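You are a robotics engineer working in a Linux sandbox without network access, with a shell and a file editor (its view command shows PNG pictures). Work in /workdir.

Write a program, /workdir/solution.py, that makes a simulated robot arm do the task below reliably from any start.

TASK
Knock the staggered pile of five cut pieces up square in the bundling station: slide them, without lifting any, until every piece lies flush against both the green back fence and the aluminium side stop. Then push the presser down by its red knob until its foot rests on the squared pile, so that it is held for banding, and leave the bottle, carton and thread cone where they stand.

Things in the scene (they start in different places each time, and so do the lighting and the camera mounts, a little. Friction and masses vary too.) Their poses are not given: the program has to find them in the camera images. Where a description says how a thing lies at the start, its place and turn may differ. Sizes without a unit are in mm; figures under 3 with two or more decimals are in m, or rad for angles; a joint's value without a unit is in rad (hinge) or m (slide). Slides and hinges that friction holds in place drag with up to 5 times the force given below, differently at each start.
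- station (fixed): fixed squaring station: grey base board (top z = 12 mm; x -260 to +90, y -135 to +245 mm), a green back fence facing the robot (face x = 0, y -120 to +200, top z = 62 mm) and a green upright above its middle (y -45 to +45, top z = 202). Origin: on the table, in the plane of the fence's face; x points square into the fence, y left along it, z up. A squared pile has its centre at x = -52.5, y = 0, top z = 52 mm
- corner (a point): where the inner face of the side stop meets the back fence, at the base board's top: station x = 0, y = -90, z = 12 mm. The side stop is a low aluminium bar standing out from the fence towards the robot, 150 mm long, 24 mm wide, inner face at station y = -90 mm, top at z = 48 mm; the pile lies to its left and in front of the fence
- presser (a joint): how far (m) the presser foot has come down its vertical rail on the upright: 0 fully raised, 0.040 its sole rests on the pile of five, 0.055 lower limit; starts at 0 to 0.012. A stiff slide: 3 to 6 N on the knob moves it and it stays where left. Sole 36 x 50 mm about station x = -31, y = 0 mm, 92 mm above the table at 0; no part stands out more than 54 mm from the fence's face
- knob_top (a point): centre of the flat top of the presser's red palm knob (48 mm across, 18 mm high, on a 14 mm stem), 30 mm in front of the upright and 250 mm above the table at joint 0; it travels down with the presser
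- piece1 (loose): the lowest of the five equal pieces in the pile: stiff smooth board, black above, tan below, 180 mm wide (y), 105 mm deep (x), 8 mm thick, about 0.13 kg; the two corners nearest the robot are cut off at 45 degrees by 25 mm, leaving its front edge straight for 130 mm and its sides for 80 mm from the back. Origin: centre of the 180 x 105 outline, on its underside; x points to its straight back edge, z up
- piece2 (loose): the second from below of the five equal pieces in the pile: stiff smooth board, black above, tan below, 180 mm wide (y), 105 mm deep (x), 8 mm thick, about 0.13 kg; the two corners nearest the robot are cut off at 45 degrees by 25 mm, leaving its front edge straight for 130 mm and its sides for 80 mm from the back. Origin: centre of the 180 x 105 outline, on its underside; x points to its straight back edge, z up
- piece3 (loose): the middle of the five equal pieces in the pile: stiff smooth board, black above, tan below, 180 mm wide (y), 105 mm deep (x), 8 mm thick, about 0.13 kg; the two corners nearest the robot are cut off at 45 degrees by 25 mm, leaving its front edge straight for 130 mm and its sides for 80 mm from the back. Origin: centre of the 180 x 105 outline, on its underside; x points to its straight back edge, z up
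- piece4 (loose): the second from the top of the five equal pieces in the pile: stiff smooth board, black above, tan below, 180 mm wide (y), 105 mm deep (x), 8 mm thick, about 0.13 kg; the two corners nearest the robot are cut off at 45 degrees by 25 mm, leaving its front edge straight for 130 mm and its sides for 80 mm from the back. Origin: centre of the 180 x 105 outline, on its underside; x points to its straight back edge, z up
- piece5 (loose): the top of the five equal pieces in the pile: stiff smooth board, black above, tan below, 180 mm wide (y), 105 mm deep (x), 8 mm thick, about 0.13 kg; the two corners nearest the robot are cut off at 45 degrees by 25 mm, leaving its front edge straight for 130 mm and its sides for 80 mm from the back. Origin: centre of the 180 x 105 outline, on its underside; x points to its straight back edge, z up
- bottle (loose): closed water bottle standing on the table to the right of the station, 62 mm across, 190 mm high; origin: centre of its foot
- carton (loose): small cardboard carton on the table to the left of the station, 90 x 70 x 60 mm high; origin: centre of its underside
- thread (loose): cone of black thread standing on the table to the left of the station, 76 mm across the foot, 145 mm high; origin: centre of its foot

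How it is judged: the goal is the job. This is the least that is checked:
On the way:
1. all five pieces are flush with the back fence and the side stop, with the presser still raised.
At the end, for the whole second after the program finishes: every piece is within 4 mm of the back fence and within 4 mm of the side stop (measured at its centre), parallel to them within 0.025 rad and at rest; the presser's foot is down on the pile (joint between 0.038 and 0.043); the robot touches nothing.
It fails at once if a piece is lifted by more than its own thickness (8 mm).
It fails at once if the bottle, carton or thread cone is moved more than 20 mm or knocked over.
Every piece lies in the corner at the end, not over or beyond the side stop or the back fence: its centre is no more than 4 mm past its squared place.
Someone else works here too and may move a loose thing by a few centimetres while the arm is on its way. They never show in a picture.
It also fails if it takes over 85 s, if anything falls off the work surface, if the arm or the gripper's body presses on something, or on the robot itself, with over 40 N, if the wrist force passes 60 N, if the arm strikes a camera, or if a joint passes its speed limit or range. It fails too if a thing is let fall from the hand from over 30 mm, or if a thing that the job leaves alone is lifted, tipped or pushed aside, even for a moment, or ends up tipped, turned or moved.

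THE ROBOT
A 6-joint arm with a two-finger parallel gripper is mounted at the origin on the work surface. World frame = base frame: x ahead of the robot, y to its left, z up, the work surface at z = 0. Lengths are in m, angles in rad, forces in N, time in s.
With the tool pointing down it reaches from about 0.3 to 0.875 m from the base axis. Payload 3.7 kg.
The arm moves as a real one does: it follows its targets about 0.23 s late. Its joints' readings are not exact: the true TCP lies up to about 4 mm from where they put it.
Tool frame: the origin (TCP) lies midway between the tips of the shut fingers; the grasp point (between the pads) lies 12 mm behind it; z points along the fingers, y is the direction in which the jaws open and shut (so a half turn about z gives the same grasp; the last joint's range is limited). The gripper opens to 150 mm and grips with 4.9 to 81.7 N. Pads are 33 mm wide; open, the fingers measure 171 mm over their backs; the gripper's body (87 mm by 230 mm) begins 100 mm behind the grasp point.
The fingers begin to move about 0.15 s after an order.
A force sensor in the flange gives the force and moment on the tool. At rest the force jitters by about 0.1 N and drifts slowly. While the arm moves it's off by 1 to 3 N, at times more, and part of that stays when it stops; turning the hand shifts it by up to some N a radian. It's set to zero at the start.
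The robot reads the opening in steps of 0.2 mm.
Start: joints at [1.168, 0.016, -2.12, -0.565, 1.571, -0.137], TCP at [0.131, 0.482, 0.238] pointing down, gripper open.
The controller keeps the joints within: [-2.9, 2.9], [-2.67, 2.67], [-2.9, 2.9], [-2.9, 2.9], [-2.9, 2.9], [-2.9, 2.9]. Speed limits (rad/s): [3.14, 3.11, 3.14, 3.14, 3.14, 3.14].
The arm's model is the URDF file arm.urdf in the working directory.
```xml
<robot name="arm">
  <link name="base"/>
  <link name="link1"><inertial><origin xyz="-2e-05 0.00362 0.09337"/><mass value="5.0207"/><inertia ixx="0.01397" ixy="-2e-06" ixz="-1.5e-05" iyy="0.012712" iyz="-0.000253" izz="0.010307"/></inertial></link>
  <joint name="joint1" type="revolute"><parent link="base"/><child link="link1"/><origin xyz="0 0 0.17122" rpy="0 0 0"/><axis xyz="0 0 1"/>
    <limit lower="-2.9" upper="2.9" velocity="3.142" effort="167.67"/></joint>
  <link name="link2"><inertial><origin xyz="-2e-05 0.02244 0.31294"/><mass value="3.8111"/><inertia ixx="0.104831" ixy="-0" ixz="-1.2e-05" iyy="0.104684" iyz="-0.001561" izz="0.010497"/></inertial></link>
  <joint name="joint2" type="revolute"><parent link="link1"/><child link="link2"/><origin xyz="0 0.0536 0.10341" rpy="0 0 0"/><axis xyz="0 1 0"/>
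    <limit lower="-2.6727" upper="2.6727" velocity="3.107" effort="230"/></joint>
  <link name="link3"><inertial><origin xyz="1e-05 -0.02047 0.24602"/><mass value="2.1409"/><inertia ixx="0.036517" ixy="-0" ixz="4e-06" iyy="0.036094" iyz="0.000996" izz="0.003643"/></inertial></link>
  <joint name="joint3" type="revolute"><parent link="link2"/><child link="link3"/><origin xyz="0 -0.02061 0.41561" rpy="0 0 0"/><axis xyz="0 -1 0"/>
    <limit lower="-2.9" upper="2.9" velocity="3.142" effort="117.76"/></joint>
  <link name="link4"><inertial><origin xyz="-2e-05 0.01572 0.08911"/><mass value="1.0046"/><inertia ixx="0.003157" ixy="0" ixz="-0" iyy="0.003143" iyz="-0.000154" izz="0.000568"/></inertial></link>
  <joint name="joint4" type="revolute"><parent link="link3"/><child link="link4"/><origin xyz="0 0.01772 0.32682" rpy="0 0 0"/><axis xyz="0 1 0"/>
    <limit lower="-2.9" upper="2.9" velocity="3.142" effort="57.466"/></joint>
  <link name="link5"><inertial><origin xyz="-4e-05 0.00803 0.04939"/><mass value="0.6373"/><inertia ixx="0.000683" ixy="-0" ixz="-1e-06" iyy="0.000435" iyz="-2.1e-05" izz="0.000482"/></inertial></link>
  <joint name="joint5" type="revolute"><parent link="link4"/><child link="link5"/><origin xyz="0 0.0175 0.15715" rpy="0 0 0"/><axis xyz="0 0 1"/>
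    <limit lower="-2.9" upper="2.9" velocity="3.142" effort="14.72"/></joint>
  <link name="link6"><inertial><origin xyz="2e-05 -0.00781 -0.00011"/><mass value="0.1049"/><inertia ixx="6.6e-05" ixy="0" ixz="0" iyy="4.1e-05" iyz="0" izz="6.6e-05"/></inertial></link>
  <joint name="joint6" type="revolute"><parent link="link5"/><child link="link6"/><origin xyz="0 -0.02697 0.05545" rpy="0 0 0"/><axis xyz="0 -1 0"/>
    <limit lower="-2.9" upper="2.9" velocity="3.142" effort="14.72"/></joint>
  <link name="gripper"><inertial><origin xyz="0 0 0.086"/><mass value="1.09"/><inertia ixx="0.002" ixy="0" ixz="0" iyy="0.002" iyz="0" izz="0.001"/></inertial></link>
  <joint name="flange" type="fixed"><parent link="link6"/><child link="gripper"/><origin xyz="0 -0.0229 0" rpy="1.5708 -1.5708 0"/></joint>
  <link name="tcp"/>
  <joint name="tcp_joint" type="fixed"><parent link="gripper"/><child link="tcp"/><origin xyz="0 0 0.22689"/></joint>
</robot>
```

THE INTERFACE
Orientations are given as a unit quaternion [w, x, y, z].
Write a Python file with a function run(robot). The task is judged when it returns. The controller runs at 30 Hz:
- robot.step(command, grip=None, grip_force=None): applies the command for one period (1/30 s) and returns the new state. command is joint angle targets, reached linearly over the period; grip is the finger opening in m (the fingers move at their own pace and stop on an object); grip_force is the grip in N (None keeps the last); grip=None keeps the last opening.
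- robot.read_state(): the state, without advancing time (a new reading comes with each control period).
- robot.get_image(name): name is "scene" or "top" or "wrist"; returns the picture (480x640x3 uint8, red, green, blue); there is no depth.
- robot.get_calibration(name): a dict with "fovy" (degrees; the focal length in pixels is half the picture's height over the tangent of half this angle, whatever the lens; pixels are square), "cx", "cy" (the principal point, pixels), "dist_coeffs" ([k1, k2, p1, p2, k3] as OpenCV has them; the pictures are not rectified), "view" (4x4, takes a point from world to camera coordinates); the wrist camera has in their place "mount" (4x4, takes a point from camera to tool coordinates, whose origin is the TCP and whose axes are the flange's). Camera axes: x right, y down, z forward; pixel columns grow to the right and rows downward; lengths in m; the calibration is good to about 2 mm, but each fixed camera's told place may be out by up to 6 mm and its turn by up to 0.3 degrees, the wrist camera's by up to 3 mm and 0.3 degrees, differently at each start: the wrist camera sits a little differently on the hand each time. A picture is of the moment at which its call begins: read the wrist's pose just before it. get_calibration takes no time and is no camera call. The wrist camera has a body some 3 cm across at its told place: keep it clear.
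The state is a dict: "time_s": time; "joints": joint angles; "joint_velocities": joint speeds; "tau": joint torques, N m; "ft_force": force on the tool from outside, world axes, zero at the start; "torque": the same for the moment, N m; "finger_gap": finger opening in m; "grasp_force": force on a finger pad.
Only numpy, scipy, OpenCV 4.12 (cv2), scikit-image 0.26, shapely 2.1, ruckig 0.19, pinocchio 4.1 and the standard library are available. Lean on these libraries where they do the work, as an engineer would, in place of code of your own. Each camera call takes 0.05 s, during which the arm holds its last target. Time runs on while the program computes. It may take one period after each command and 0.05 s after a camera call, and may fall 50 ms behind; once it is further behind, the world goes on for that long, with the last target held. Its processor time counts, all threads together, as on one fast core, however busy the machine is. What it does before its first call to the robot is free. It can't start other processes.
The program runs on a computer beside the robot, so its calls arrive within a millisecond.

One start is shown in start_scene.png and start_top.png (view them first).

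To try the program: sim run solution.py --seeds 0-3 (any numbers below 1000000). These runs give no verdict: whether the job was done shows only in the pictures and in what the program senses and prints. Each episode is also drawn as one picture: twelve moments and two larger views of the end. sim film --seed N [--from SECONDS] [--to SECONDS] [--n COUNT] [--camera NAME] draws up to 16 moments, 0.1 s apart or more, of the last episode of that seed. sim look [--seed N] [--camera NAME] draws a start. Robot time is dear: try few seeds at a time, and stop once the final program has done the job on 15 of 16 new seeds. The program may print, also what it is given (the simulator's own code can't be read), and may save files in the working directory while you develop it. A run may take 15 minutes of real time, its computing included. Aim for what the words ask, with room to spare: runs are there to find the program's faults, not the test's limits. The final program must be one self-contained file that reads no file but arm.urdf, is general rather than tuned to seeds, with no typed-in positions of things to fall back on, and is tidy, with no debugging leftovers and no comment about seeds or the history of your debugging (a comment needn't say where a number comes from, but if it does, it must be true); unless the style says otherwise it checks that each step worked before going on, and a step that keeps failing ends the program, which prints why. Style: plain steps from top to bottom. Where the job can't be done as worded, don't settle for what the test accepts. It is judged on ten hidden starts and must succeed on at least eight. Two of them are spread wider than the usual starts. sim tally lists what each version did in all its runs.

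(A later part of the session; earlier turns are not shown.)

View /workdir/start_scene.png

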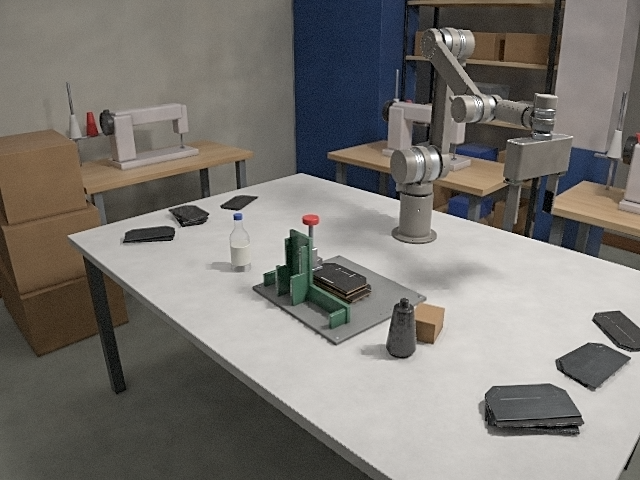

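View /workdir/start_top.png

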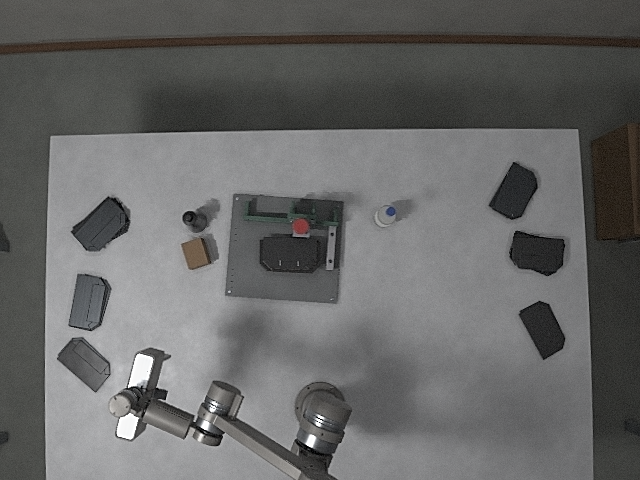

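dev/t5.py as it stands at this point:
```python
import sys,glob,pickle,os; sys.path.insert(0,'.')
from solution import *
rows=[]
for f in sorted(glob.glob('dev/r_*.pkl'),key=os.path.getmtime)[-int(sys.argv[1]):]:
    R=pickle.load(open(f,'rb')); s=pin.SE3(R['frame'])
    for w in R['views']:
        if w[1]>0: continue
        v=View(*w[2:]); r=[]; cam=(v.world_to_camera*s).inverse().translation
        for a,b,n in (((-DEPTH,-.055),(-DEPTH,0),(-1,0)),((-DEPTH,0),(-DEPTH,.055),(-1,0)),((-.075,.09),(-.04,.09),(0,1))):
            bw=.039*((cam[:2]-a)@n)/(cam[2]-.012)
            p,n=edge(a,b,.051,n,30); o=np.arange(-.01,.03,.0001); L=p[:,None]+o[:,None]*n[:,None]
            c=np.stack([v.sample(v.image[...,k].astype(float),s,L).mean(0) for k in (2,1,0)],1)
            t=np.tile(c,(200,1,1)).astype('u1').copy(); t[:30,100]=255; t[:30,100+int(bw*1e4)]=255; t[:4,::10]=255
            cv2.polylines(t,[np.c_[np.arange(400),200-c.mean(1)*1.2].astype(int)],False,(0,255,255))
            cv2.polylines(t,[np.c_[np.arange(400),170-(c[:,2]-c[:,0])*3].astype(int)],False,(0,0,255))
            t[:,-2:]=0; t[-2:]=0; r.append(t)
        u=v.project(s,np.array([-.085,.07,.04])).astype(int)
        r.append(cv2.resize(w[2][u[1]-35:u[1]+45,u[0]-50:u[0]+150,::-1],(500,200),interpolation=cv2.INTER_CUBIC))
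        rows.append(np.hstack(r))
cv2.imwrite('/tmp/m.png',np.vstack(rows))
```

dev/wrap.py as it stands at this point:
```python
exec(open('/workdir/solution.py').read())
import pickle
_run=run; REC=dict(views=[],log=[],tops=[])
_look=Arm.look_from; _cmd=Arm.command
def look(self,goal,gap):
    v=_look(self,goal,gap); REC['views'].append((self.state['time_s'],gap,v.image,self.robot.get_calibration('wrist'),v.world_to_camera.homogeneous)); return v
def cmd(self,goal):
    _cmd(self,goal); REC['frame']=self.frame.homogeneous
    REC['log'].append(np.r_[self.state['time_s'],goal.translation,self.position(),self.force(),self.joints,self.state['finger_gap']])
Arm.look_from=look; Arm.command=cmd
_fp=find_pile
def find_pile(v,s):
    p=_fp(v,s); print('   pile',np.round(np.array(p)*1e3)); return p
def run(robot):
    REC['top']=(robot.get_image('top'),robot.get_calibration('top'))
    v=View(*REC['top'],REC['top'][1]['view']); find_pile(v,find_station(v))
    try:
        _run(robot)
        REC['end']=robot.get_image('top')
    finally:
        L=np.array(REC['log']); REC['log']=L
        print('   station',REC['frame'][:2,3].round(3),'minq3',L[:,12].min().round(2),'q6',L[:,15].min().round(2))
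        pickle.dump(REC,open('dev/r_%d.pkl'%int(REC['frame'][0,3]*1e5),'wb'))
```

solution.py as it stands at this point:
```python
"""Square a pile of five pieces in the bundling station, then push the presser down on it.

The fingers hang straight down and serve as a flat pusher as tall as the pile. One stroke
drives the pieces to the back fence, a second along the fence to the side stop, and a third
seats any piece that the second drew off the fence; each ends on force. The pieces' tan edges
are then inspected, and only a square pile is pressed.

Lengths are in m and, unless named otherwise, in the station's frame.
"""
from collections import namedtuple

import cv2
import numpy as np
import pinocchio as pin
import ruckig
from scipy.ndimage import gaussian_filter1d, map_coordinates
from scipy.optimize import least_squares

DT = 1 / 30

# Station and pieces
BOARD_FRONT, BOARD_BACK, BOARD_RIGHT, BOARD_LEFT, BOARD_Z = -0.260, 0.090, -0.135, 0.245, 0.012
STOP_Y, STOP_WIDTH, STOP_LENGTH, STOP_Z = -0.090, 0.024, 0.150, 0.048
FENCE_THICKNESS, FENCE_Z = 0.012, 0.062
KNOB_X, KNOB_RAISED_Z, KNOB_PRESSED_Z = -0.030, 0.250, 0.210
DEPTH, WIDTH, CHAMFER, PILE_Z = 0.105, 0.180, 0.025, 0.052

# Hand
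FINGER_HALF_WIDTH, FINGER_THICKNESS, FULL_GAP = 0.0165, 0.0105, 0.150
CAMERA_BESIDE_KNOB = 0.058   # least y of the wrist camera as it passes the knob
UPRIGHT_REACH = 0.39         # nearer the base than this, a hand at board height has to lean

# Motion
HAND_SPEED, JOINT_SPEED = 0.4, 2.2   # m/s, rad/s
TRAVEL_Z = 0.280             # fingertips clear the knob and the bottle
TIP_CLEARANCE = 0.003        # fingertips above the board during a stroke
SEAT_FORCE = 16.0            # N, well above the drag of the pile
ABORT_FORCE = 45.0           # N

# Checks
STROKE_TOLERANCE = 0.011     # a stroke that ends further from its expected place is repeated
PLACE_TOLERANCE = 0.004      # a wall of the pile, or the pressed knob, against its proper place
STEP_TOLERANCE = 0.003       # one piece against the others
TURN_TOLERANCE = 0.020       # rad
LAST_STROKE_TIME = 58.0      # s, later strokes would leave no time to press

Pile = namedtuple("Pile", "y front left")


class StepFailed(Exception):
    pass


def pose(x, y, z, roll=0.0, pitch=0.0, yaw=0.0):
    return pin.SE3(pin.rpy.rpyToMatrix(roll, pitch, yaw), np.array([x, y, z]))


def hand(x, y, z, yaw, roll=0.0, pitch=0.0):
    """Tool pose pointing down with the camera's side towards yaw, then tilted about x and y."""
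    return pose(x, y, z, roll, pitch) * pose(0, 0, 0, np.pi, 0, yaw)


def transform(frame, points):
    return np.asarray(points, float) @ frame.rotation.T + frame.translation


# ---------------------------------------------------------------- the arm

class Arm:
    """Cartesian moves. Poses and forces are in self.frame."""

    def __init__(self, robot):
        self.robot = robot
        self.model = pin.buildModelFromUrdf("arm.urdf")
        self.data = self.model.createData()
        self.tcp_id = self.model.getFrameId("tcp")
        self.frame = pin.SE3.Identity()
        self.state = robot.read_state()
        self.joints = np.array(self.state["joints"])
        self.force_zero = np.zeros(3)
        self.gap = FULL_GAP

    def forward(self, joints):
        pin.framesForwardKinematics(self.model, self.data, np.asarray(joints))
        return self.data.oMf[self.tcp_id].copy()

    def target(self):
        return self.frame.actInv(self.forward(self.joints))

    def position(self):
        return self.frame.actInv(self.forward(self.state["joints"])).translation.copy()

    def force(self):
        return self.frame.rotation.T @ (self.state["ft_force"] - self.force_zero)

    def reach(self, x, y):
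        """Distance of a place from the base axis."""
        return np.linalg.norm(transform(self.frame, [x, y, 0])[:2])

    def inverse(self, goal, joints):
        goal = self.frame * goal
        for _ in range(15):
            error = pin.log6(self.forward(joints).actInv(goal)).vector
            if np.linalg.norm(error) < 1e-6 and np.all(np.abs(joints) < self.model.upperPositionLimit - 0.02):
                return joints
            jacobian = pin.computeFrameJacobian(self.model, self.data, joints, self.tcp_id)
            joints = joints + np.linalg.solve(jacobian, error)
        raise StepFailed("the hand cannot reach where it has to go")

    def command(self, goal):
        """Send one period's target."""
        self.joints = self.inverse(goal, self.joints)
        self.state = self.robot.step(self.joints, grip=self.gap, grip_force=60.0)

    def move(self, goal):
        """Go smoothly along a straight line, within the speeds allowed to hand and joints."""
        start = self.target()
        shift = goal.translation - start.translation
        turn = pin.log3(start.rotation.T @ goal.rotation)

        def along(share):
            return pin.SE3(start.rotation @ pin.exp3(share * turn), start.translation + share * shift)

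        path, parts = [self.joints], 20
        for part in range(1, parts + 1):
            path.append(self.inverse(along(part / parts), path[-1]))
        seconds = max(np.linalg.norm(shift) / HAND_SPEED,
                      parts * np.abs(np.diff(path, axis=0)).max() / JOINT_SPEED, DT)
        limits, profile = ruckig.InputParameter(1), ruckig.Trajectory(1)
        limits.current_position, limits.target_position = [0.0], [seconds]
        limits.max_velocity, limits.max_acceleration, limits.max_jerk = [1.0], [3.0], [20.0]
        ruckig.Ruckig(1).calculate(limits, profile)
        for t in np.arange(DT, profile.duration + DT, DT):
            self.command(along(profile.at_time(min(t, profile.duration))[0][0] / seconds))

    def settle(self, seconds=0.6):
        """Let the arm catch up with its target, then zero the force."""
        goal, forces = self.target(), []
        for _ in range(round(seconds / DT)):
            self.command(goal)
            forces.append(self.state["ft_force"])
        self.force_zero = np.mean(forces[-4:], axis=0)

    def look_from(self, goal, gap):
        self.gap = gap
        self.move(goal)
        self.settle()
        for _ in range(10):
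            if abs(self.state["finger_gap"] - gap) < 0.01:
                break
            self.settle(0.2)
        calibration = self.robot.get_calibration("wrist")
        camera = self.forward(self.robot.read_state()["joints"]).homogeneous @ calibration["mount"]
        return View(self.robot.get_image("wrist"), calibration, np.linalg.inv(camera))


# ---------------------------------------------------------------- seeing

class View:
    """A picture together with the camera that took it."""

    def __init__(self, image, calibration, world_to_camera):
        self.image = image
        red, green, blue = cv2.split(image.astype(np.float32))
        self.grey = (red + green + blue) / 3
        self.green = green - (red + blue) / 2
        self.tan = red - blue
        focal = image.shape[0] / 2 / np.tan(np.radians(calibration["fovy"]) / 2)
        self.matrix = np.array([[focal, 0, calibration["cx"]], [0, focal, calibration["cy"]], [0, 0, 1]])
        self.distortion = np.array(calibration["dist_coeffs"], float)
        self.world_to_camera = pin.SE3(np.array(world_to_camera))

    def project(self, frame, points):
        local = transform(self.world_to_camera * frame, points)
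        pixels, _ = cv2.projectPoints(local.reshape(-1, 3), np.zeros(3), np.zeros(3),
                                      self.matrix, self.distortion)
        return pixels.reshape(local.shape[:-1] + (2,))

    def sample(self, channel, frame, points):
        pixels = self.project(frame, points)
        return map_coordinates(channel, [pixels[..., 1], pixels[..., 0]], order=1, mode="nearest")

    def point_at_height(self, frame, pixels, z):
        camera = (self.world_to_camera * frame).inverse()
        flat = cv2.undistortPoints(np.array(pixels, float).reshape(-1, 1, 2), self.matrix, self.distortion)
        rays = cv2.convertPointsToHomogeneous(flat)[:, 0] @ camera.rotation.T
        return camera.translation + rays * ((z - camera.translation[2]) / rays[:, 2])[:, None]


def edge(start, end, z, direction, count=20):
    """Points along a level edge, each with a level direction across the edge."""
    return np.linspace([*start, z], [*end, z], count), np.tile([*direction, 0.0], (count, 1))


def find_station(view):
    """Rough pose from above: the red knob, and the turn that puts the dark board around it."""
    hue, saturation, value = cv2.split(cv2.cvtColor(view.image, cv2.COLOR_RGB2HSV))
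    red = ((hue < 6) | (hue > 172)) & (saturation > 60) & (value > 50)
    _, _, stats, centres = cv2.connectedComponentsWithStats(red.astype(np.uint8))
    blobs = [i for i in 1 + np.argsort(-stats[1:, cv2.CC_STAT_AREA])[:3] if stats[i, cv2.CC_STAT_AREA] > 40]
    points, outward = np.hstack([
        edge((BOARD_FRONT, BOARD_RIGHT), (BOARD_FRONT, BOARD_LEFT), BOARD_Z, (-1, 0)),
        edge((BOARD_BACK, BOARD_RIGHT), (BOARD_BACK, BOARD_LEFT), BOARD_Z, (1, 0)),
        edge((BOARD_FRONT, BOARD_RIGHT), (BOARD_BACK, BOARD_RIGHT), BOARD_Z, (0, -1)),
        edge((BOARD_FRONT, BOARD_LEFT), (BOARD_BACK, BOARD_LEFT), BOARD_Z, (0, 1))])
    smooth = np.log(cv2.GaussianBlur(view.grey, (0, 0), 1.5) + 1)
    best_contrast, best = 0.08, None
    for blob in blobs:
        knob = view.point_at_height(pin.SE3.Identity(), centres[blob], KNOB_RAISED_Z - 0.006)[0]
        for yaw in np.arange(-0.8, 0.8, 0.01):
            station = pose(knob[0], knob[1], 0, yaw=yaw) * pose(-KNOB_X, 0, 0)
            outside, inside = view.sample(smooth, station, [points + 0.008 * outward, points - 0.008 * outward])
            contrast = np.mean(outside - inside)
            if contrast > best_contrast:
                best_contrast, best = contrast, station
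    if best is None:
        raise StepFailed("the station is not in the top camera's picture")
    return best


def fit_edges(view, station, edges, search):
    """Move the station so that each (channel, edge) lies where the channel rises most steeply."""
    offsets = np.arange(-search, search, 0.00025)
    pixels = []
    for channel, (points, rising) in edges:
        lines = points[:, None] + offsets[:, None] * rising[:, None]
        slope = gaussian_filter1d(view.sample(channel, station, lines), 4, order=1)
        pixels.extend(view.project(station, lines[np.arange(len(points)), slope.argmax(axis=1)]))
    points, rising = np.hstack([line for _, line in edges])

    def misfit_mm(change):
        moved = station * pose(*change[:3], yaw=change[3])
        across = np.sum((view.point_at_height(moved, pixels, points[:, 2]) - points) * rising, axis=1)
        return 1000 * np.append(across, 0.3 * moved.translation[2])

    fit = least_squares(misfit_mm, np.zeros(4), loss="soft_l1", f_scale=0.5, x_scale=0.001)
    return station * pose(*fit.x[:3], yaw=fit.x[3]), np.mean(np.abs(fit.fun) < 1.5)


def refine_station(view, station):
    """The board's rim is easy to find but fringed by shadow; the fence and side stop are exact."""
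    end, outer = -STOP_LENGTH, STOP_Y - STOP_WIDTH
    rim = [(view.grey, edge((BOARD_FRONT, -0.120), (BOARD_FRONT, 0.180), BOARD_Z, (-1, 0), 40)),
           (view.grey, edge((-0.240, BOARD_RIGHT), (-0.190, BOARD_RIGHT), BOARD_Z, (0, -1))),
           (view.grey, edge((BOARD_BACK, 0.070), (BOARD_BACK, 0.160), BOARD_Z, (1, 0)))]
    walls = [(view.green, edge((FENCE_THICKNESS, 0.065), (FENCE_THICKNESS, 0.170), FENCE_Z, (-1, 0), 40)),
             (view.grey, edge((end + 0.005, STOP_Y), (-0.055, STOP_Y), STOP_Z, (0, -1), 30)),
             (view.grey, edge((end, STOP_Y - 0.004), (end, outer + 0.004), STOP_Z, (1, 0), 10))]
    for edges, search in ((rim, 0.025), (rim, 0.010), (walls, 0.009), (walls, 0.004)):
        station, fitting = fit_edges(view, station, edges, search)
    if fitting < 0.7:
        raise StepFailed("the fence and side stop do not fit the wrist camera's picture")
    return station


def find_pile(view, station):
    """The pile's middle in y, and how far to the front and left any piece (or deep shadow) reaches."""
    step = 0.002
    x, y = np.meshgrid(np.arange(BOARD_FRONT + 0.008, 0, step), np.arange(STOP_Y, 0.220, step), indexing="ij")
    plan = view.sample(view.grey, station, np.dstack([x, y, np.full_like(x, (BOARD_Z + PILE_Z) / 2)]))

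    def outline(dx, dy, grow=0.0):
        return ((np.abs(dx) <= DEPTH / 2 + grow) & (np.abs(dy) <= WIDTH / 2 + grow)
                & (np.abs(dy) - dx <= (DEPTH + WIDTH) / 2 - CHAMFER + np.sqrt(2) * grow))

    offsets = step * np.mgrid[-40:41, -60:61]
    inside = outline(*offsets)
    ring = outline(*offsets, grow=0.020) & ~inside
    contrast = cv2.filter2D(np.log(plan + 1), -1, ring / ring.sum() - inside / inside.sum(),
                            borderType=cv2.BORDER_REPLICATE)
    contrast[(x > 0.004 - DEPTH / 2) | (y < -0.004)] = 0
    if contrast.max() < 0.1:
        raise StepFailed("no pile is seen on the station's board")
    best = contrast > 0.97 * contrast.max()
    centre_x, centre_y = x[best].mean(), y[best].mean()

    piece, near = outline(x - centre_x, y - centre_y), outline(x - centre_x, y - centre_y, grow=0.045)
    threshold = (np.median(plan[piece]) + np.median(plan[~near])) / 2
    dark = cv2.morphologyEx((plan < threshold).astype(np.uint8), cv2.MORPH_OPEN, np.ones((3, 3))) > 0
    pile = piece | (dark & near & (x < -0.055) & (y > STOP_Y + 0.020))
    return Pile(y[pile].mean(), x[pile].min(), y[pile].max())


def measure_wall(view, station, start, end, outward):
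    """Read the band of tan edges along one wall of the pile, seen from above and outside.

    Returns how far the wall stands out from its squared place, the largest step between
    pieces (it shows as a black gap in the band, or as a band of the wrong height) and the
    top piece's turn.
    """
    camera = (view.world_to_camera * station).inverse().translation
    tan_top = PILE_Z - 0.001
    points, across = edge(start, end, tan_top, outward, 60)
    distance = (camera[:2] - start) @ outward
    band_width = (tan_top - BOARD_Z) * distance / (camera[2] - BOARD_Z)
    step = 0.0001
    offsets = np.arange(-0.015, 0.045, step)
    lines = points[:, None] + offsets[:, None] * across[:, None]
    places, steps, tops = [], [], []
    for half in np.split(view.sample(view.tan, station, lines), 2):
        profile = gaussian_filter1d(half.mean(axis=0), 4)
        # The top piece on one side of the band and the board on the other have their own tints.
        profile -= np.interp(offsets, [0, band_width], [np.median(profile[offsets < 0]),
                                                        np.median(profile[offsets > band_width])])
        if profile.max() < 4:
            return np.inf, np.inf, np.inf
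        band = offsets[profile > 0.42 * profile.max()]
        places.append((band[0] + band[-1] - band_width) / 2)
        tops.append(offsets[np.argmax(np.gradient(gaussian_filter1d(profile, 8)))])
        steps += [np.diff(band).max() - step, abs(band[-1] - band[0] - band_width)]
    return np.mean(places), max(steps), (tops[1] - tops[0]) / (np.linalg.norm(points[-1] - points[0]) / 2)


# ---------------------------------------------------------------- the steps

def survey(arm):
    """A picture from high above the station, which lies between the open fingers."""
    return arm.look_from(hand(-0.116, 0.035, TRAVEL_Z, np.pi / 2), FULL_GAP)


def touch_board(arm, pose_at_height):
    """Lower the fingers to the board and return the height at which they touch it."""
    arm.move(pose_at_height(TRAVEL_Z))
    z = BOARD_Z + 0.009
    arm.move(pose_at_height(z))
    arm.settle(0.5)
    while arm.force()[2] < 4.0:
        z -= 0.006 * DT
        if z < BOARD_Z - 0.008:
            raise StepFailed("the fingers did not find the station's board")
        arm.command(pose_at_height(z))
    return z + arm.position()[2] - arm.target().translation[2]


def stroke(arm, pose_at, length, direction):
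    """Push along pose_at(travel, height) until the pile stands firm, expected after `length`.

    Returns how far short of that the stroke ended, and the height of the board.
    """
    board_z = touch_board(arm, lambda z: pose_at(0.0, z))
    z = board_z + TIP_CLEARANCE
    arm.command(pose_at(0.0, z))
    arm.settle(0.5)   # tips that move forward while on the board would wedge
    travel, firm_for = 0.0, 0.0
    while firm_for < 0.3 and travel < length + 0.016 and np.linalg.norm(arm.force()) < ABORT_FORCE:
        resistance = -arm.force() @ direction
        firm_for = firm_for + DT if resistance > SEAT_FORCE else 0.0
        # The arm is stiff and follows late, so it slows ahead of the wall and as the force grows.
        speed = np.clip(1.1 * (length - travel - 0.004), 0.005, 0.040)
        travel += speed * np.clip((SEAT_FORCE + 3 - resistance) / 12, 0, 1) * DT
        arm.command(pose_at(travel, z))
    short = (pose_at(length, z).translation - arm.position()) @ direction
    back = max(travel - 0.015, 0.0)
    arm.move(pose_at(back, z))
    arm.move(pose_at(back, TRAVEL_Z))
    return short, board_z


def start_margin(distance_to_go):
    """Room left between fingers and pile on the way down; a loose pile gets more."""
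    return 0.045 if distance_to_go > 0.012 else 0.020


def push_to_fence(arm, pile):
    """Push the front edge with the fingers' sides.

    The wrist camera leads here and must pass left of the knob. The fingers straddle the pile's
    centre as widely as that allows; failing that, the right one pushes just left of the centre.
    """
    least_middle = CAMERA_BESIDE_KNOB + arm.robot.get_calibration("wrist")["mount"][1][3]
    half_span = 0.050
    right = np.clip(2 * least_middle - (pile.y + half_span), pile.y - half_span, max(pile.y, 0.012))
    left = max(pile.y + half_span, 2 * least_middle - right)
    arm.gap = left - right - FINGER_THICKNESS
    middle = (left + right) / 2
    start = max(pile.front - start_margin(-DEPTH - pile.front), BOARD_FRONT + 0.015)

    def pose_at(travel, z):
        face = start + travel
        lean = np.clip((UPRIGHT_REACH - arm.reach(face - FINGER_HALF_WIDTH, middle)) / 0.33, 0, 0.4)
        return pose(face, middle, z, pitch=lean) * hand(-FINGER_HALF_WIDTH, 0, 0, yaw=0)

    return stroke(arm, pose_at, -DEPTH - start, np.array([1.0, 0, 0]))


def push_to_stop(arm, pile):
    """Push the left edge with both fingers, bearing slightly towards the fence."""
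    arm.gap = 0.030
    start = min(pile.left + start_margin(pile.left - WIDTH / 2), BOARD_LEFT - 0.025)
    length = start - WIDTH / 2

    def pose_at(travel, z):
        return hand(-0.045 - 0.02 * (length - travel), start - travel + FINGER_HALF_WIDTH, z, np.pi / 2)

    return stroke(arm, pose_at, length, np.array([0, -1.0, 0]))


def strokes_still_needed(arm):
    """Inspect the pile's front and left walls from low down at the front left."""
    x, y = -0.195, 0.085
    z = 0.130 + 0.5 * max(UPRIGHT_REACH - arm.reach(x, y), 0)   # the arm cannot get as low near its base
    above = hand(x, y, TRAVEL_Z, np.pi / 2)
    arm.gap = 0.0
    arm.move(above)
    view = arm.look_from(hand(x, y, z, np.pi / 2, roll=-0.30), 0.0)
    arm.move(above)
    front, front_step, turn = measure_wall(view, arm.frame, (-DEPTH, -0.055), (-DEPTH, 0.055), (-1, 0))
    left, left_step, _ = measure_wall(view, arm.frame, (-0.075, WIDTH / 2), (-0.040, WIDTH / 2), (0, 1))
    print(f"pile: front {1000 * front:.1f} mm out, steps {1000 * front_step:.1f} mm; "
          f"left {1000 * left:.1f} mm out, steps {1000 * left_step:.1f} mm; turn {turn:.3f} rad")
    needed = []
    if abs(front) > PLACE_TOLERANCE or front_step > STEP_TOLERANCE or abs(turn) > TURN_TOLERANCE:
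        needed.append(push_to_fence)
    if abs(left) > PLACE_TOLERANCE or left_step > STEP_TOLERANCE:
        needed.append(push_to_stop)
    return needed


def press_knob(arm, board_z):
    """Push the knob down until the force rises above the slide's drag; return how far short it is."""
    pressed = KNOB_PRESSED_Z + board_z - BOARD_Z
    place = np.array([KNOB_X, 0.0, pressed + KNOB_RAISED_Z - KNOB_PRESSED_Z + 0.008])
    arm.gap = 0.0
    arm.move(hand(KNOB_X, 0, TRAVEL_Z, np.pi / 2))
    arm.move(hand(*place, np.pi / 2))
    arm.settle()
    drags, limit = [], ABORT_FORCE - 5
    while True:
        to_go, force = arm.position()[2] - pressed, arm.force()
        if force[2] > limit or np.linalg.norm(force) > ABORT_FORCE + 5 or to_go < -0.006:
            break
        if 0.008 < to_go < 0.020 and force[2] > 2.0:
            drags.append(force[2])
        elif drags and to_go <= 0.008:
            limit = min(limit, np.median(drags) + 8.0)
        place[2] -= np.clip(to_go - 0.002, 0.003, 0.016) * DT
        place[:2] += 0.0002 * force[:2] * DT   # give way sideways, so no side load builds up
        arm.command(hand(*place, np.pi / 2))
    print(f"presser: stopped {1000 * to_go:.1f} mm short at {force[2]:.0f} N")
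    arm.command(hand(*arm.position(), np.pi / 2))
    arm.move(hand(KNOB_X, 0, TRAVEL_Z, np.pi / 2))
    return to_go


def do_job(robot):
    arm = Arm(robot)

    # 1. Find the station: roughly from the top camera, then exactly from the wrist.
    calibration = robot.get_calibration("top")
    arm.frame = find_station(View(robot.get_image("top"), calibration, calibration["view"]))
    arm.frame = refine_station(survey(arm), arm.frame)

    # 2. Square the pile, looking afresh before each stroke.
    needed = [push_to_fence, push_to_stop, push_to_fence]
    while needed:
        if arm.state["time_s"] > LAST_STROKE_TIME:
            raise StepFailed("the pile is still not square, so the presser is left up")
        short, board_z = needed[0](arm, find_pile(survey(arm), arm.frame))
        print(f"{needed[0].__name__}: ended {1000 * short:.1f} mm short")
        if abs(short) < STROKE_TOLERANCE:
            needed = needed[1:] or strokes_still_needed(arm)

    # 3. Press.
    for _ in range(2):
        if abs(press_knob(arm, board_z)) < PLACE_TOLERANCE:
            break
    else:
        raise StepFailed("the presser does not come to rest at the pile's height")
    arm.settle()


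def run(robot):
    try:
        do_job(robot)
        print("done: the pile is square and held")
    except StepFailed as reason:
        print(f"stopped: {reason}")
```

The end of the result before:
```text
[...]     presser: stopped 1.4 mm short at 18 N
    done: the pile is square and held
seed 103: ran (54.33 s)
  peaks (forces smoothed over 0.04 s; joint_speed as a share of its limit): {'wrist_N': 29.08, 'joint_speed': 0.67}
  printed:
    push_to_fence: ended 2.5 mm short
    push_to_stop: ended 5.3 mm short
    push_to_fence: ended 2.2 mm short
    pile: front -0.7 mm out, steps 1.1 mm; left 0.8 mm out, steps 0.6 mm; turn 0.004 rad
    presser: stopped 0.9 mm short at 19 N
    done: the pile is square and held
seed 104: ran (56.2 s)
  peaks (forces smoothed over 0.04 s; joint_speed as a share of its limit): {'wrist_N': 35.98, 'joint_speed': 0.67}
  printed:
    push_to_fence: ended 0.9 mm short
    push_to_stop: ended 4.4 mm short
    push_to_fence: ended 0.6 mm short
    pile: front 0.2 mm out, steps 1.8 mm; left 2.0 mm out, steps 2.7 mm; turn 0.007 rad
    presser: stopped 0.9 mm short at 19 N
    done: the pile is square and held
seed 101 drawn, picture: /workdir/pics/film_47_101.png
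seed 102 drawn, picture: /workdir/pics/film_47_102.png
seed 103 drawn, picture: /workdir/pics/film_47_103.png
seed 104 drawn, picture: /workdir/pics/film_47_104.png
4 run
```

```bash
cd /workdir; sim run dev/wrap.py --seeds 104 | grep -E "pile:|push"; python3 dev/t5.py 1; python3 - <<'E'
import glob,os,pickle,cv2,numpy as np
R=pickle.load(open(sorted(glob.glob('dev/r_*.pkl'),key=os.path.getmtime)[-1],'rb'))
a=cv2.imread('/tmp/m.png'); z=lambda i:cv2.resize(i[...,::-1],(566,500),interpolation=cv2.INTER_CUBIC)
b=np.hstack([z(R['views'][2][2][40:340,180:520]),z(R['views'][3][2][100:350,220:503]),z(R['views'][4][2][160:400,368:640])])
cv2.imwrite('/tmp/m.png',np.vstack([a[:,:1698],b]))
E
```

View /tmp/m.png

View /workdir/pics/film_47_103.png

```text
    push_to_fence: ended 0.7 mm short
    push_to_stop: ended 3.7 mm short
    push_to_fence: ended 0.5 mm short
    pile: front 0.5 mm out, steps 1.7 mm; left 0.8 mm out, steps 0.7 mm; turn 0.005 rad
```

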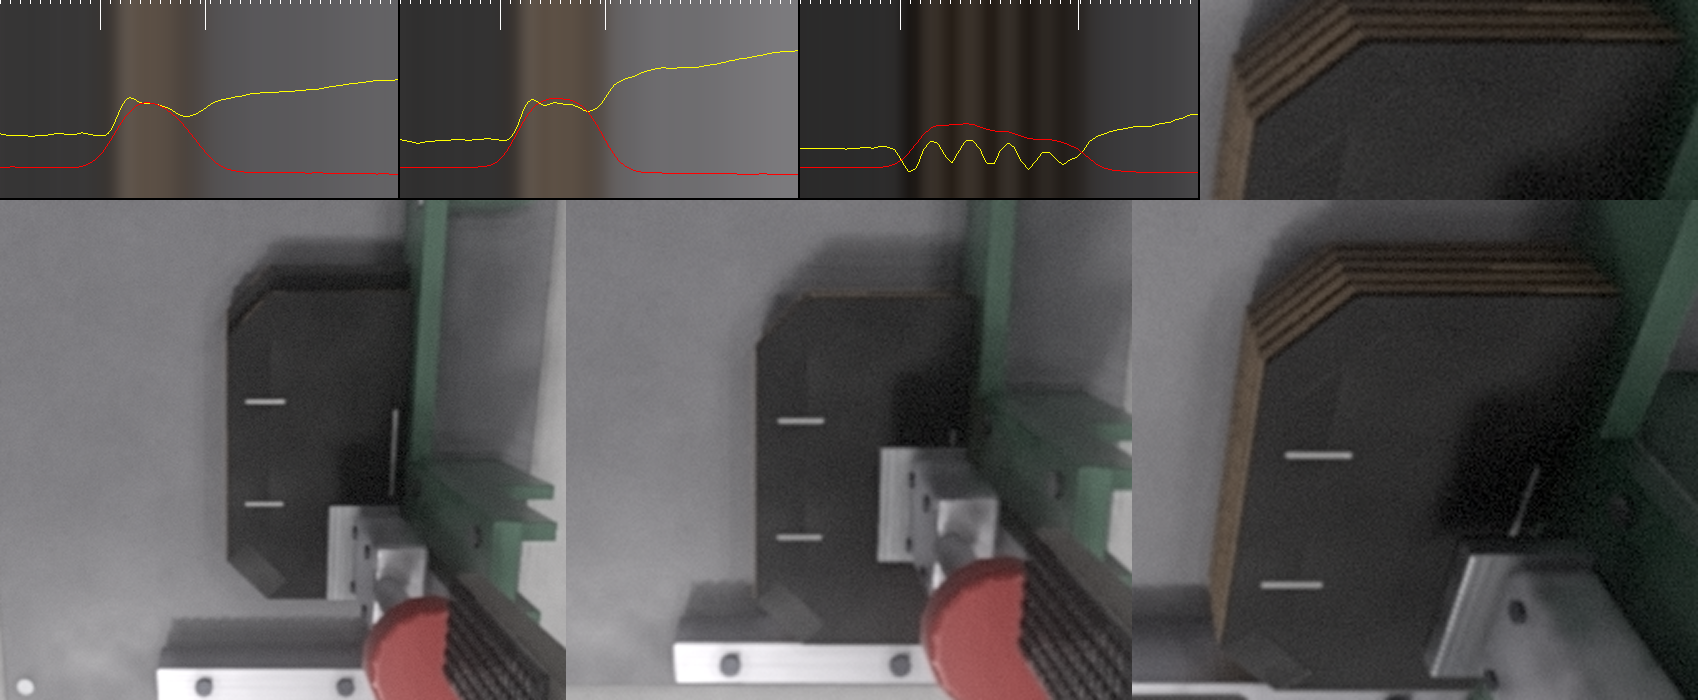

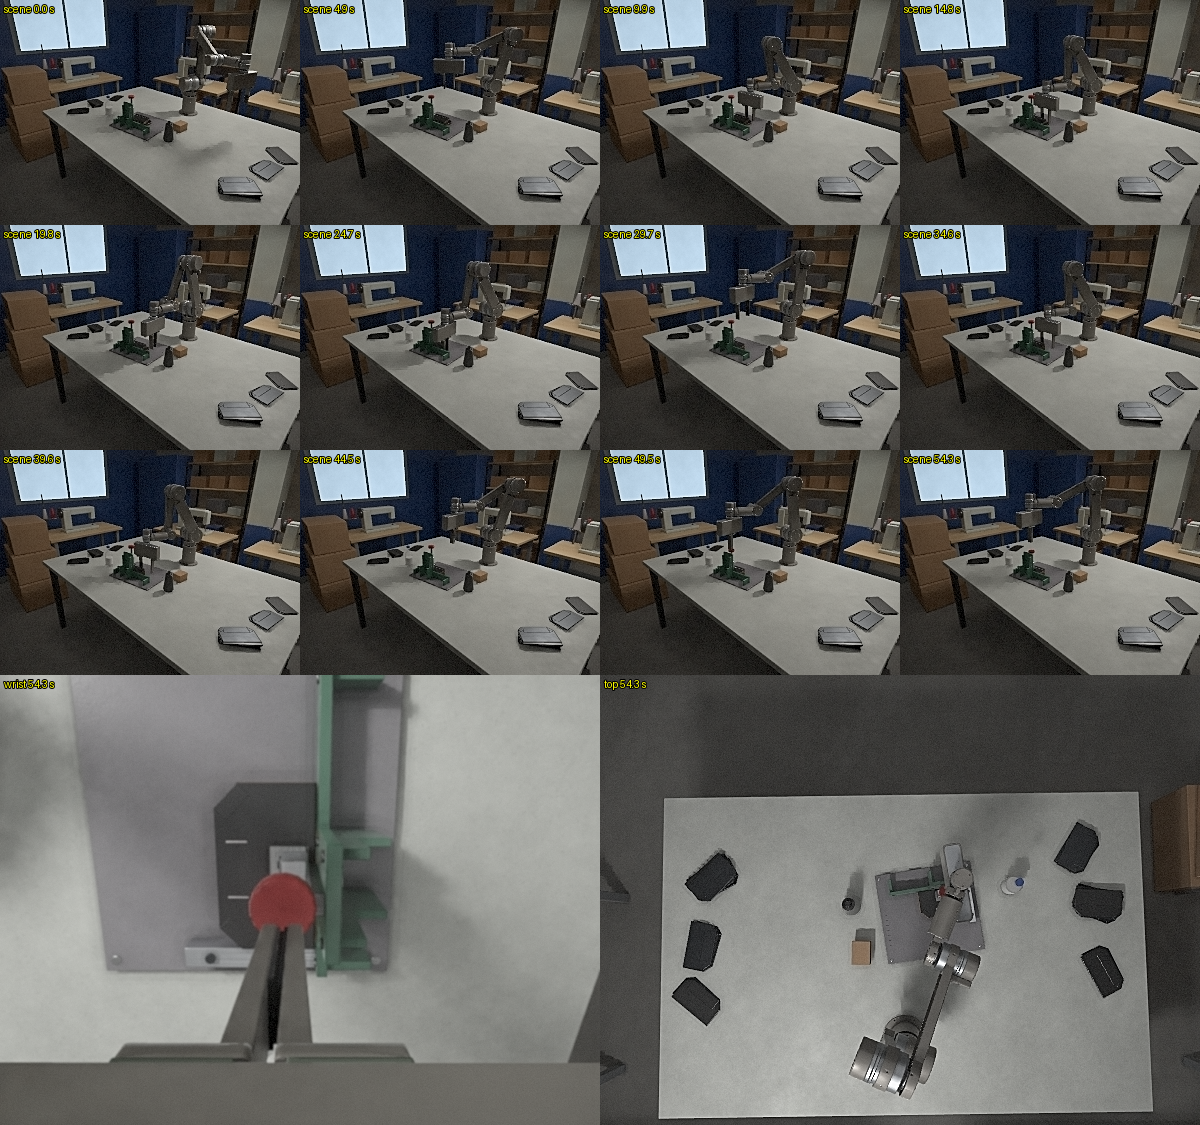

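```bash
cd /workdir; python3 - <<'E'
s=open('solution.py').read()
s=s.replace("STEP_TOLERANCE = 0.003       # one piece against the others\n","STEP_WANTED = 0.002          # one piece against the others, while there is time to improve it\nSTEP_TOLERANCE = 0.003       # the same, once there is not\n")
s=s.replace("LAST_STROKE_TIME = 58.0      # s, later strokes would leave no time to press","LATE = 51.0                  # s, after this a further stroke would leave no time to press")
s=s.replace("def strokes_still_needed(arm):","def strokes_still_needed(arm, step_limit):").replace("front_step > STEP_TOLERANCE","front_step > step_limit").replace("left_step > STEP_TOLERANCE","left_step > step_limit")
a=s.index('    while needed:'); b=s.index('    # 3. Press')
s=s[:a]+'''    while needed:
        short, board_z = needed[0](arm, find_pile(survey(arm), arm.frame))
        print(f"{needed[0].__name__}: ended {1000 * short:.1f} mm short")
        if abs(short) < STROKE_TOLERANCE:
            needed.pop(0)
        late = arm.state["time_s"] > LATE
        if late or not needed:
            needed = strokes_still_needed(arm, STEP_TOLERANCE if late else STEP_WANTED)
        if late and needed:
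            raise StepFailed("the pile is still not square, so the presser is left up")

'''+s[b:]
open('solution.py','w').write(s)
w=open('dev/wrap.py').read()
open('dev/wrapF.py','w').write(w.replace("import pickle\n","import pickle\n_sn=strokes_still_needed\ndef strokes_still_needed(arm,l):\n    r=_sn(arm,l); print('t',arm.state['time_s']); return [push_to_stop] if l==STEP_WANTED else r\n",1))
E
sim run dev/wrapF.py --seeds 27; sim run solution.py --seeds 201-204
```

```text
seed 27: ran (71.37 s)
  peaks (forces smoothed over 0.04 s; joint_speed as a share of its limit): {'wrist_N': 32.28, 'joint_speed': 0.67}
  printed:
       pile [  55. -174.  160.]
       pile [  56. -164.  160.]
    push_to_fence: ended 3.4 mm short
       pile [  53. -168.  162.]
    push_to_stop: ended 2.2 mm short
       pile [   5. -168.   94.]
    push_to_fence: ended 3.2 mm short
    pile: front -0.7 mm out, steps 0.4 mm; left -0.2 mm out, steps 0.4 mm; turn 0.004 rad
    t 46.8167
       pile [   5. -168.   94.]
    push_to_stop: ended 2.2 mm short
    pile: front -0.0 mm out, steps 1.3 mm; left -0.1 mm out, steps 0.3 mm; turn 0.005 rad
    t 61.4833
    presser: stopped 0.5 mm short at 19 N
    done: the pile is square and held
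       station [ 0.609 -0.137] minq3 -2.74 q6 -1.86
seed 27 drawn, picture: /workdir/pics/film_49_27.png
1 run
seed 201: ran (55.47 s)
  peaks (forces smoothed over 0.04 s; joint_speed as a share of its limit): {'wrist_N': 31.77, 'joint_speed': 0.67}
  printed:
    push_to_fence: ended 0.9 mm short
    push_to_stop: ended 3.3 mm short
    push_to_fence: ended 0.4 mm short
    pile: front -0.2 mm out, steps 1.1 mm; left 0.4 mm out, steps 0.2 mm; turn 0.007 rad
    presser: stopped 1.0 mm short at 18 N
    done: the pile is square and held
seed 202: ran (55.77 s)
  peaks (forces smoothed over 0.04 s; joint_speed as a share of its limit): {'wrist_N': 33.3, 'joint_speed': 0.67}
  printed:
    push_to_fence: ended -0.2 mm short
    push_to_stop: ended 4.0 mm short
    push_to_fence: ended -0.3 mm short
    pile: front -0.2 mm out, steps 1.0 mm; left 0.2 mm out, steps 0.2 mm; turn 0.000 rad
    presser: stopped 0.7 mm short at 19 N
    done: the pile is square and held
seed 203: ran (55.37 s)
  peaks (forces smoothed over 0.04 s; joint_speed as a share of its limit): {'wrist_N': 38.18, 'joint_speed': 0.67}
  printed:
    push_to_fence: ended 0.5 mm short
    push_to_stop: ended 1.9 mm short
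    push_to_fence: ended 0.3 mm short
    pile: front -0.7 mm out, steps 1.1 mm; left -0.5 mm out, steps 0.7 mm; turn 0.002 rad
    presser: stopped 0.6 mm short at 18 N
    done: the pile is square and held
seed 204: ran (57.43 s)
  peaks (forces smoothed over 0.04 s; joint_speed as a share of its limit): {'wrist_N': 26.85, 'joint_speed': 0.67}
  printed:
    push_to_fence: ended 1.9 mm short
    push_to_stop: ended 4.9 mm short
    push_to_fence: ended -0.1 mm short
    pile: front -0.5 mm out, steps 1.6 mm; left 1.5 mm out, steps 1.7 mm; turn 0.002 rad
    presser: stopped 0.9 mm short at 19 N
    done: the pile is square and held
seed 201 drawn, picture: /workdir/pics/film_53_201.png
seed 202 drawn, picture: /workdir/pics/film_53_202.png
seed 203 drawn, picture: /workdir/pics/film_53_203.png
seed 204 drawn, picture: /workdir/pics/film_53_204.png
4 run
```

```bash
cd /workdir; sim run solution.py --seeds 205-210 | grep -v -E "drawn|printed"
```

```text
seed 205: ran (58.87 s)
  peaks (forces smoothed over 0.04 s; joint_speed as a share of its limit): {'wrist_N': 31.75, 'joint_speed': 0.67}
    push_to_fence: ended -0.3 mm short
    push_to_stop: ended 1.2 mm short
    push_to_fence: ended -0.5 mm short
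    pile: front -0.1 mm out, steps 1.0 mm; left 1.0 mm out, steps 0.2 mm; turn 0.005 rad
    presser: stopped 1.0 mm short at 18 N
    done: the pile is square and held
seed 206: ran (55.7 s)
  peaks (forces smoothed over 0.04 s; joint_speed as a share of its limit): {'wrist_N': 34.49, 'joint_speed': 0.67}
    push_to_fence: ended 0.6 mm short
    push_to_stop: ended 1.6 mm short
    push_to_fence: ended 0.5 mm short
    pile: front -0.4 mm out, steps 0.8 mm; left 1.1 mm out, steps 0.3 mm; turn 0.005 rad
    presser: stopped 1.0 mm short at 19 N
    done: the pile is square and held
seed 207: ran (58.6 s)
  peaks (forces smoothed over 0.04 s; joint_speed as a share of its limit): {'wrist_N': 29.13, 'joint_speed': 0.67}
    push_to_fence: ended -1.7 mm short
    push_to_stop: ended 0.6 mm short
    push_to_fence: ended -2.1 mm short
    pile: front -0.7 mm out, steps 1.0 mm; left 0.5 mm out, steps 0.1 mm; turn 0.002 rad
    presser: stopped 1.1 mm short at 19 N
    done: the pile is square and held
seed 208: ran (58.43 s)
  peaks (forces smoothed over 0.04 s; joint_speed as a share of its limit): {'wrist_N': 33.76, 'joint_speed': 0.67}
    push_to_fence: ended 2.7 mm short
    push_to_stop: ended 1.0 mm short
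    push_to_fence: ended 2.0 mm short
    pile: front 0.3 mm out, steps 0.8 mm; left 1.1 mm out, steps 0.4 mm; turn 0.007 rad
    presser: stopped 0.9 mm short at 18 N
    done: the pile is square and held
seed 209: ran (59.1 s)
  peaks (forces smoothed over 0.04 s; joint_speed as a share of its limit): {'wrist_N': 34.81, 'joint_speed': 0.67}
    push_to_fence: ended 0.2 mm short
    push_to_stop: ended 2.4 mm short
    push_to_fence: ended 0.1 mm short
    pile: front -0.1 mm out, steps 1.6 mm; left 0.8 mm out, steps 0.2 mm; turn 0.004 rad
    presser: stopped 1.0 mm short at 18 N
    done: the pile is square and held
seed 210: ran (55.7 s)
  peaks (forces smoothed over 0.04 s; joint_speed as a share of its limit): {'wrist_N': 36.4, 'joint_speed': 0.67}
    push_to_fence: ended 1.9 mm short
    push_to_stop: ended 3.7 mm short
    push_to_fence: ended 1.7 mm short
    pile: front -1.1 mm out, steps 1.0 mm; left 0.1 mm out, steps 0.2 mm; turn 0.002 rad
    presser: stopped 1.0 mm short at 15 N
    done: the pile is square and held
6 run
```

```bash
cd /workdir; sim run solution.py --seeds 211-216 | grep -v -E "drawn|printed"; python3 - <<'E'
import glob,cv2,numpy as np
L=[]
for s in range(201,217):
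    i=cv2.imread(glob.glob(f'pics/film_*_{s}.png')[0])
    L.append(np.hstack([cv2.resize(i[760:1000,160:400],(200,200)),np.vstack([cv2.resize(i[90:190,90:240],(240,160),interpolation=cv2.INTER_CUBIC)[5:135],cv2.resize(i[540:640,990:1140],(240,160),interpolation=cv2.INTER_CUBIC)[5:135]])[:260]][0:1]+[]) if 0 else np.hstack([cv2.resize(i[760:1000,160:400],(260,260)),np.vstack([cv2.resize(i[90:190,90:240],(240,160),interpolation=cv2.INTER_CUBIC)[5:135],cv2.resize(i[540:640,990:1140],(240,160),interpolation=cv2.INTER_CUBIC)[5:135]])]))
cv2.imwrite('/tmp/m.png',np.vstack([np.hstack(L[k:k+4]) for k in range(0,16,4)]))
E
sim tally | tail -12
```

View /tmp/m.png

```text
seed 211: ran (57.17 s)
  peaks (forces smoothed over 0.04 s; joint_speed as a share of its limit): {'wrist_N': 35.01, 'joint_speed': 0.67}
    push_to_fence: ended 0.6 mm short
    push_to_stop: ended 2.8 mm short
    push_to_fence: ended 0.0 mm short
    pile: front -0.8 mm out, steps 0.9 mm; left 1.0 mm out, steps 0.2 mm; turn 0.005 rad
    presser: stopped 0.9 mm short at 19 N
    done: the pile is square and held
seed 212: ran (56.0 s)
  peaks (forces smoothed over 0.04 s; joint_speed as a share of its limit): {'wrist_N': 28.08, 'joint_speed': 0.67}
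    push_to_fence: ended -1.2 mm short
    push_to_stop: ended 6.3 mm short
    push_to_fence: ended -1.2 mm short
    pile: front -0.2 mm out, steps 1.8 mm; left 1.7 mm out, steps 1.5 mm; turn 0.004 rad
    presser: stopped 1.0 mm short at 19 N
    done: the pile is square and held
seed 213: ran (55.9 s)
  peaks (forces smoothed over 0.04 s; joint_speed as a share of its limit): {'wrist_N': 31.34, 'joint_speed': 0.67}
    push_to_fence: ended 1.6 mm short
    push_to_stop: ended 4.4 mm short
    push_to_fence: ended 1.1 mm short
    pile: front -0.6 mm out, steps 1.1 mm; left 0.7 mm out, steps 0.3 mm; turn 0.004 rad
    presser: stopped 1.1 mm short at 18 N
    done: the pile is square and held
seed 214: ran (56.73 s)
  peaks (forces smoothed over 0.04 s; joint_speed as a share of its limit): {'wrist_N': 33.32, 'joint_speed': 0.67}
    push_to_fence: ended 2.0 mm short
    push_to_stop: ended 2.9 mm short
    push_to_fence: ended 1.8 mm short
    pile: front -0.2 mm out, steps 1.7 mm; left 1.0 mm out, steps 1.0 mm; turn 0.005 rad
    presser: stopped 1.0 mm short at 18 N
    done: the pile is square and held
seed 215: ran (56.77 s)
  peaks (forces smoothed over 0.04 s; joint_speed as a share of its limit): {'wrist_N': 29.05, 'joint_speed': 0.67}
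    push_to_fence: ended -0.4 mm short
    push_to_stop: ended 3.2 mm short
    push_to_fence: ended -0.5 mm short
    pile: front -1.7 mm out, steps 0.6 mm; left 1.2 mm out, steps 0.2 mm; turn 0.004 rad
    presser: stopped 0.9 mm short at 18 N
    done: the pile is square and held
seed 216: ran (54.9 s)
  peaks (forces smoothed over 0.04 s; joint_speed as a share of its limit): {'wrist_N': 30.65, 'joint_speed': 0.67}
    push_to_fence: ended 1.3 mm short
    push_to_stop: ended 0.2 mm short
    push_to_fence: ended 1.2 mm short
    pile: front -1.0 mm out, steps 1.1 mm; left -0.2 mm out, steps 0.5 mm; turn -0.002 rad
    presser: stopped 0.9 mm short at 15 N
    done: the pile is square and held
6 run
version 2, dev/p1.py: 1 runs, on seeds 3; peak wrist force 37 N, highest fall 0 mm, largest shift of a thing to be left alone 0 mm
version 3, dev/p2.py: 16 runs, on seeds 1-16; peak wrist force 0 N, highest fall 0 mm, largest shift of a thing to be left alone 0 mm
version 4, dev/p3.py: 9 runs, on seeds 1,5-8,11-12,14-15; peak wrist force 1 N, highest fall 0 mm, largest shift of a thing to be left alone 0 mm
version 5, dev/p4.py: 2 runs, on seeds 1,4; peak wrist force 35 N, highest fall 0 mm, largest shift of a thing to be left alone 0 mm
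version 6, dev/wrap.py: 7 runs, on seeds 1,6-7,12,20-21; peak wrist force 60 N, highest fall 0 mm, largest shift of a thing to be left alone 0 mm
version 7, dev/wrap.py: 5 runs, on seeds 12,22-24,104; peak wrist force 39 N, highest fall 0 mm, largest shift of a thing to be left alone 0 mm
version 8, dev/wrapL.py: 1 runs, on seeds 25; peak wrist force 33 N, highest fall 0 mm, largest shift of a thing to be left alone 0 mm
version 9, dev/wrapR.py: 1 runs, on seeds 26; peak wrist force 35 N, highest fall 0 mm, largest shift of a thing to be left alone 0 mm
version 10, dev/wrapN.py: 1 runs, on seeds 14; peak wrist force 29 N, highest fall 0 mm, largest shift of a thing to be left alone 0 mm
version 11, solution.py: 4 runs, on seeds 101-104; peak wrist force 36 N, highest fall 0 mm, largest shift of a thing to be left alone 0 mm
version 12, dev/wrapF.py: 1 runs, on seeds 27; peak wrist force 32 N, highest fall 0 mm, largest shift of a thing to be left alone 0 mm
version 13, solution.py as it stands: 16 runs, on seeds 201-216; peak wrist force 38 N, highest fall 0 mm, largest shift of a thing to be left alone 0 mm
```

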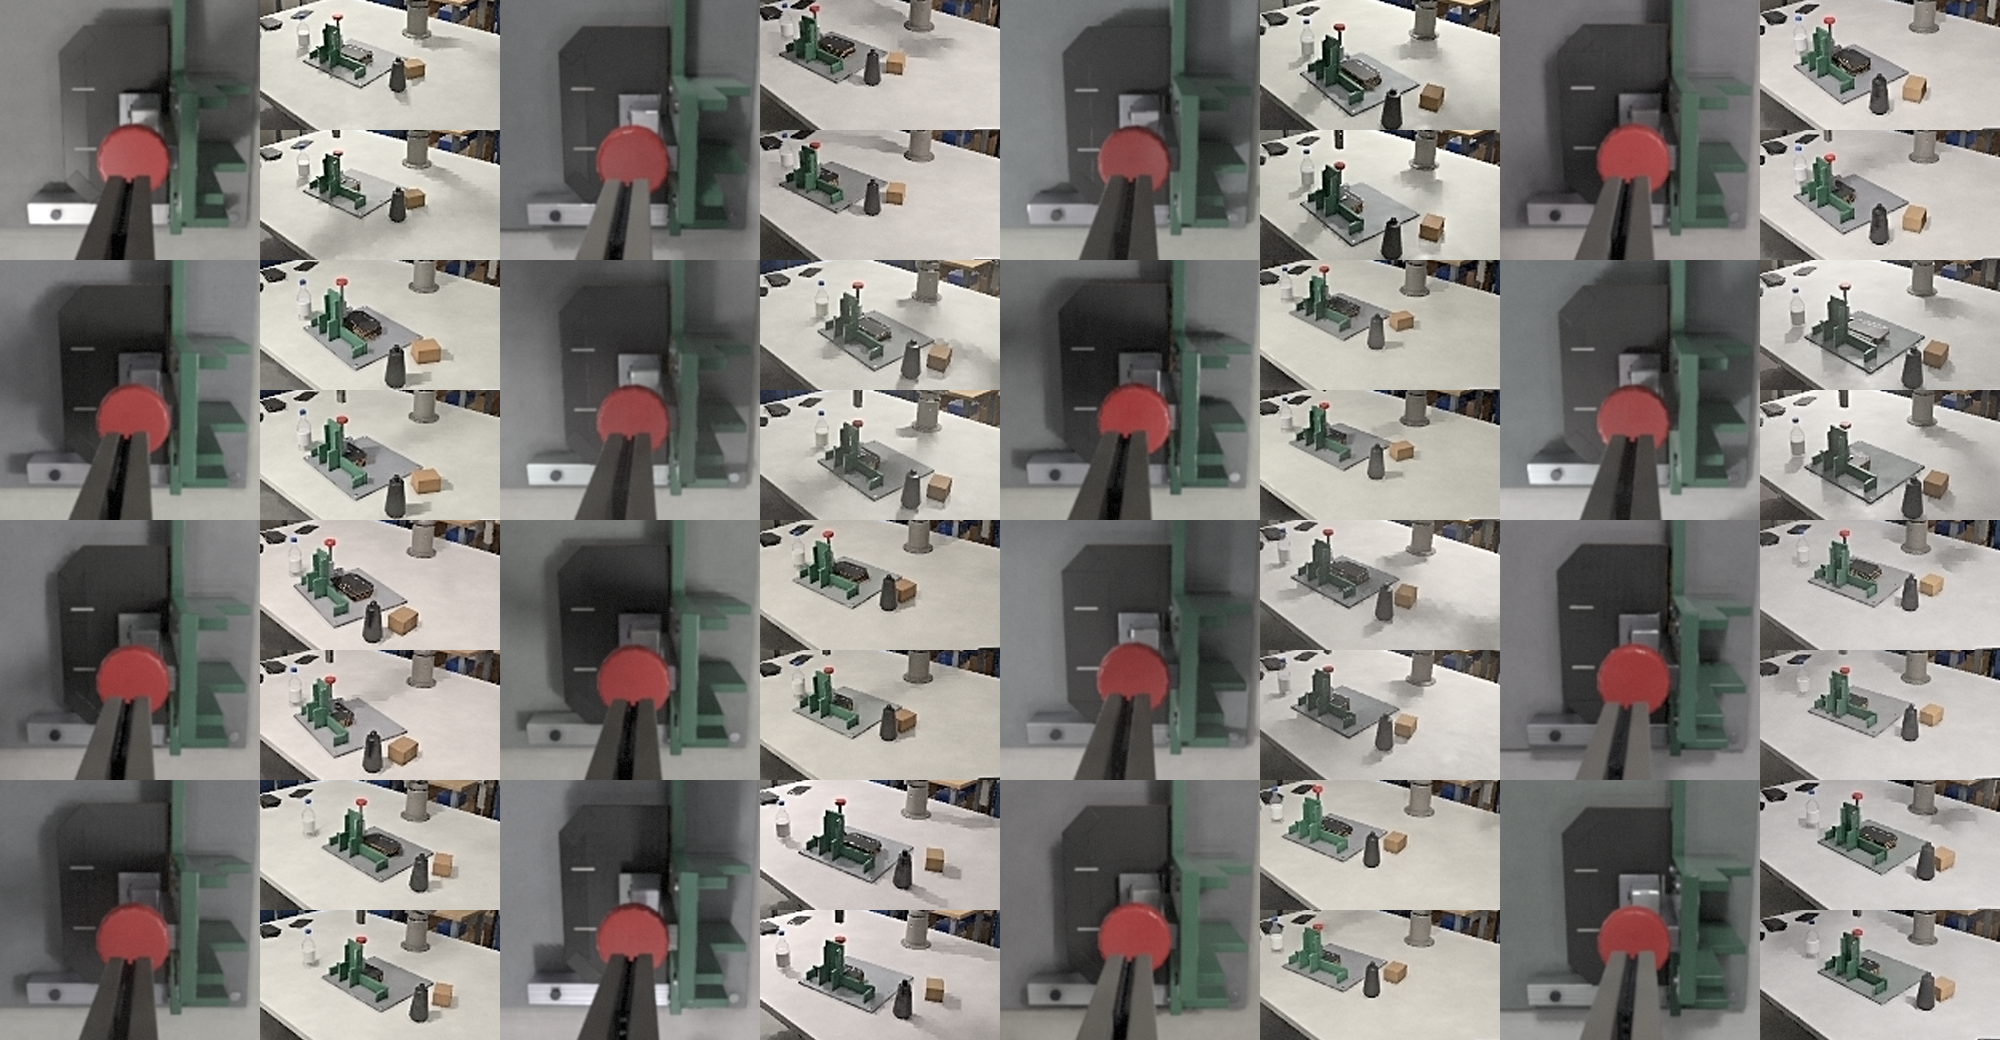

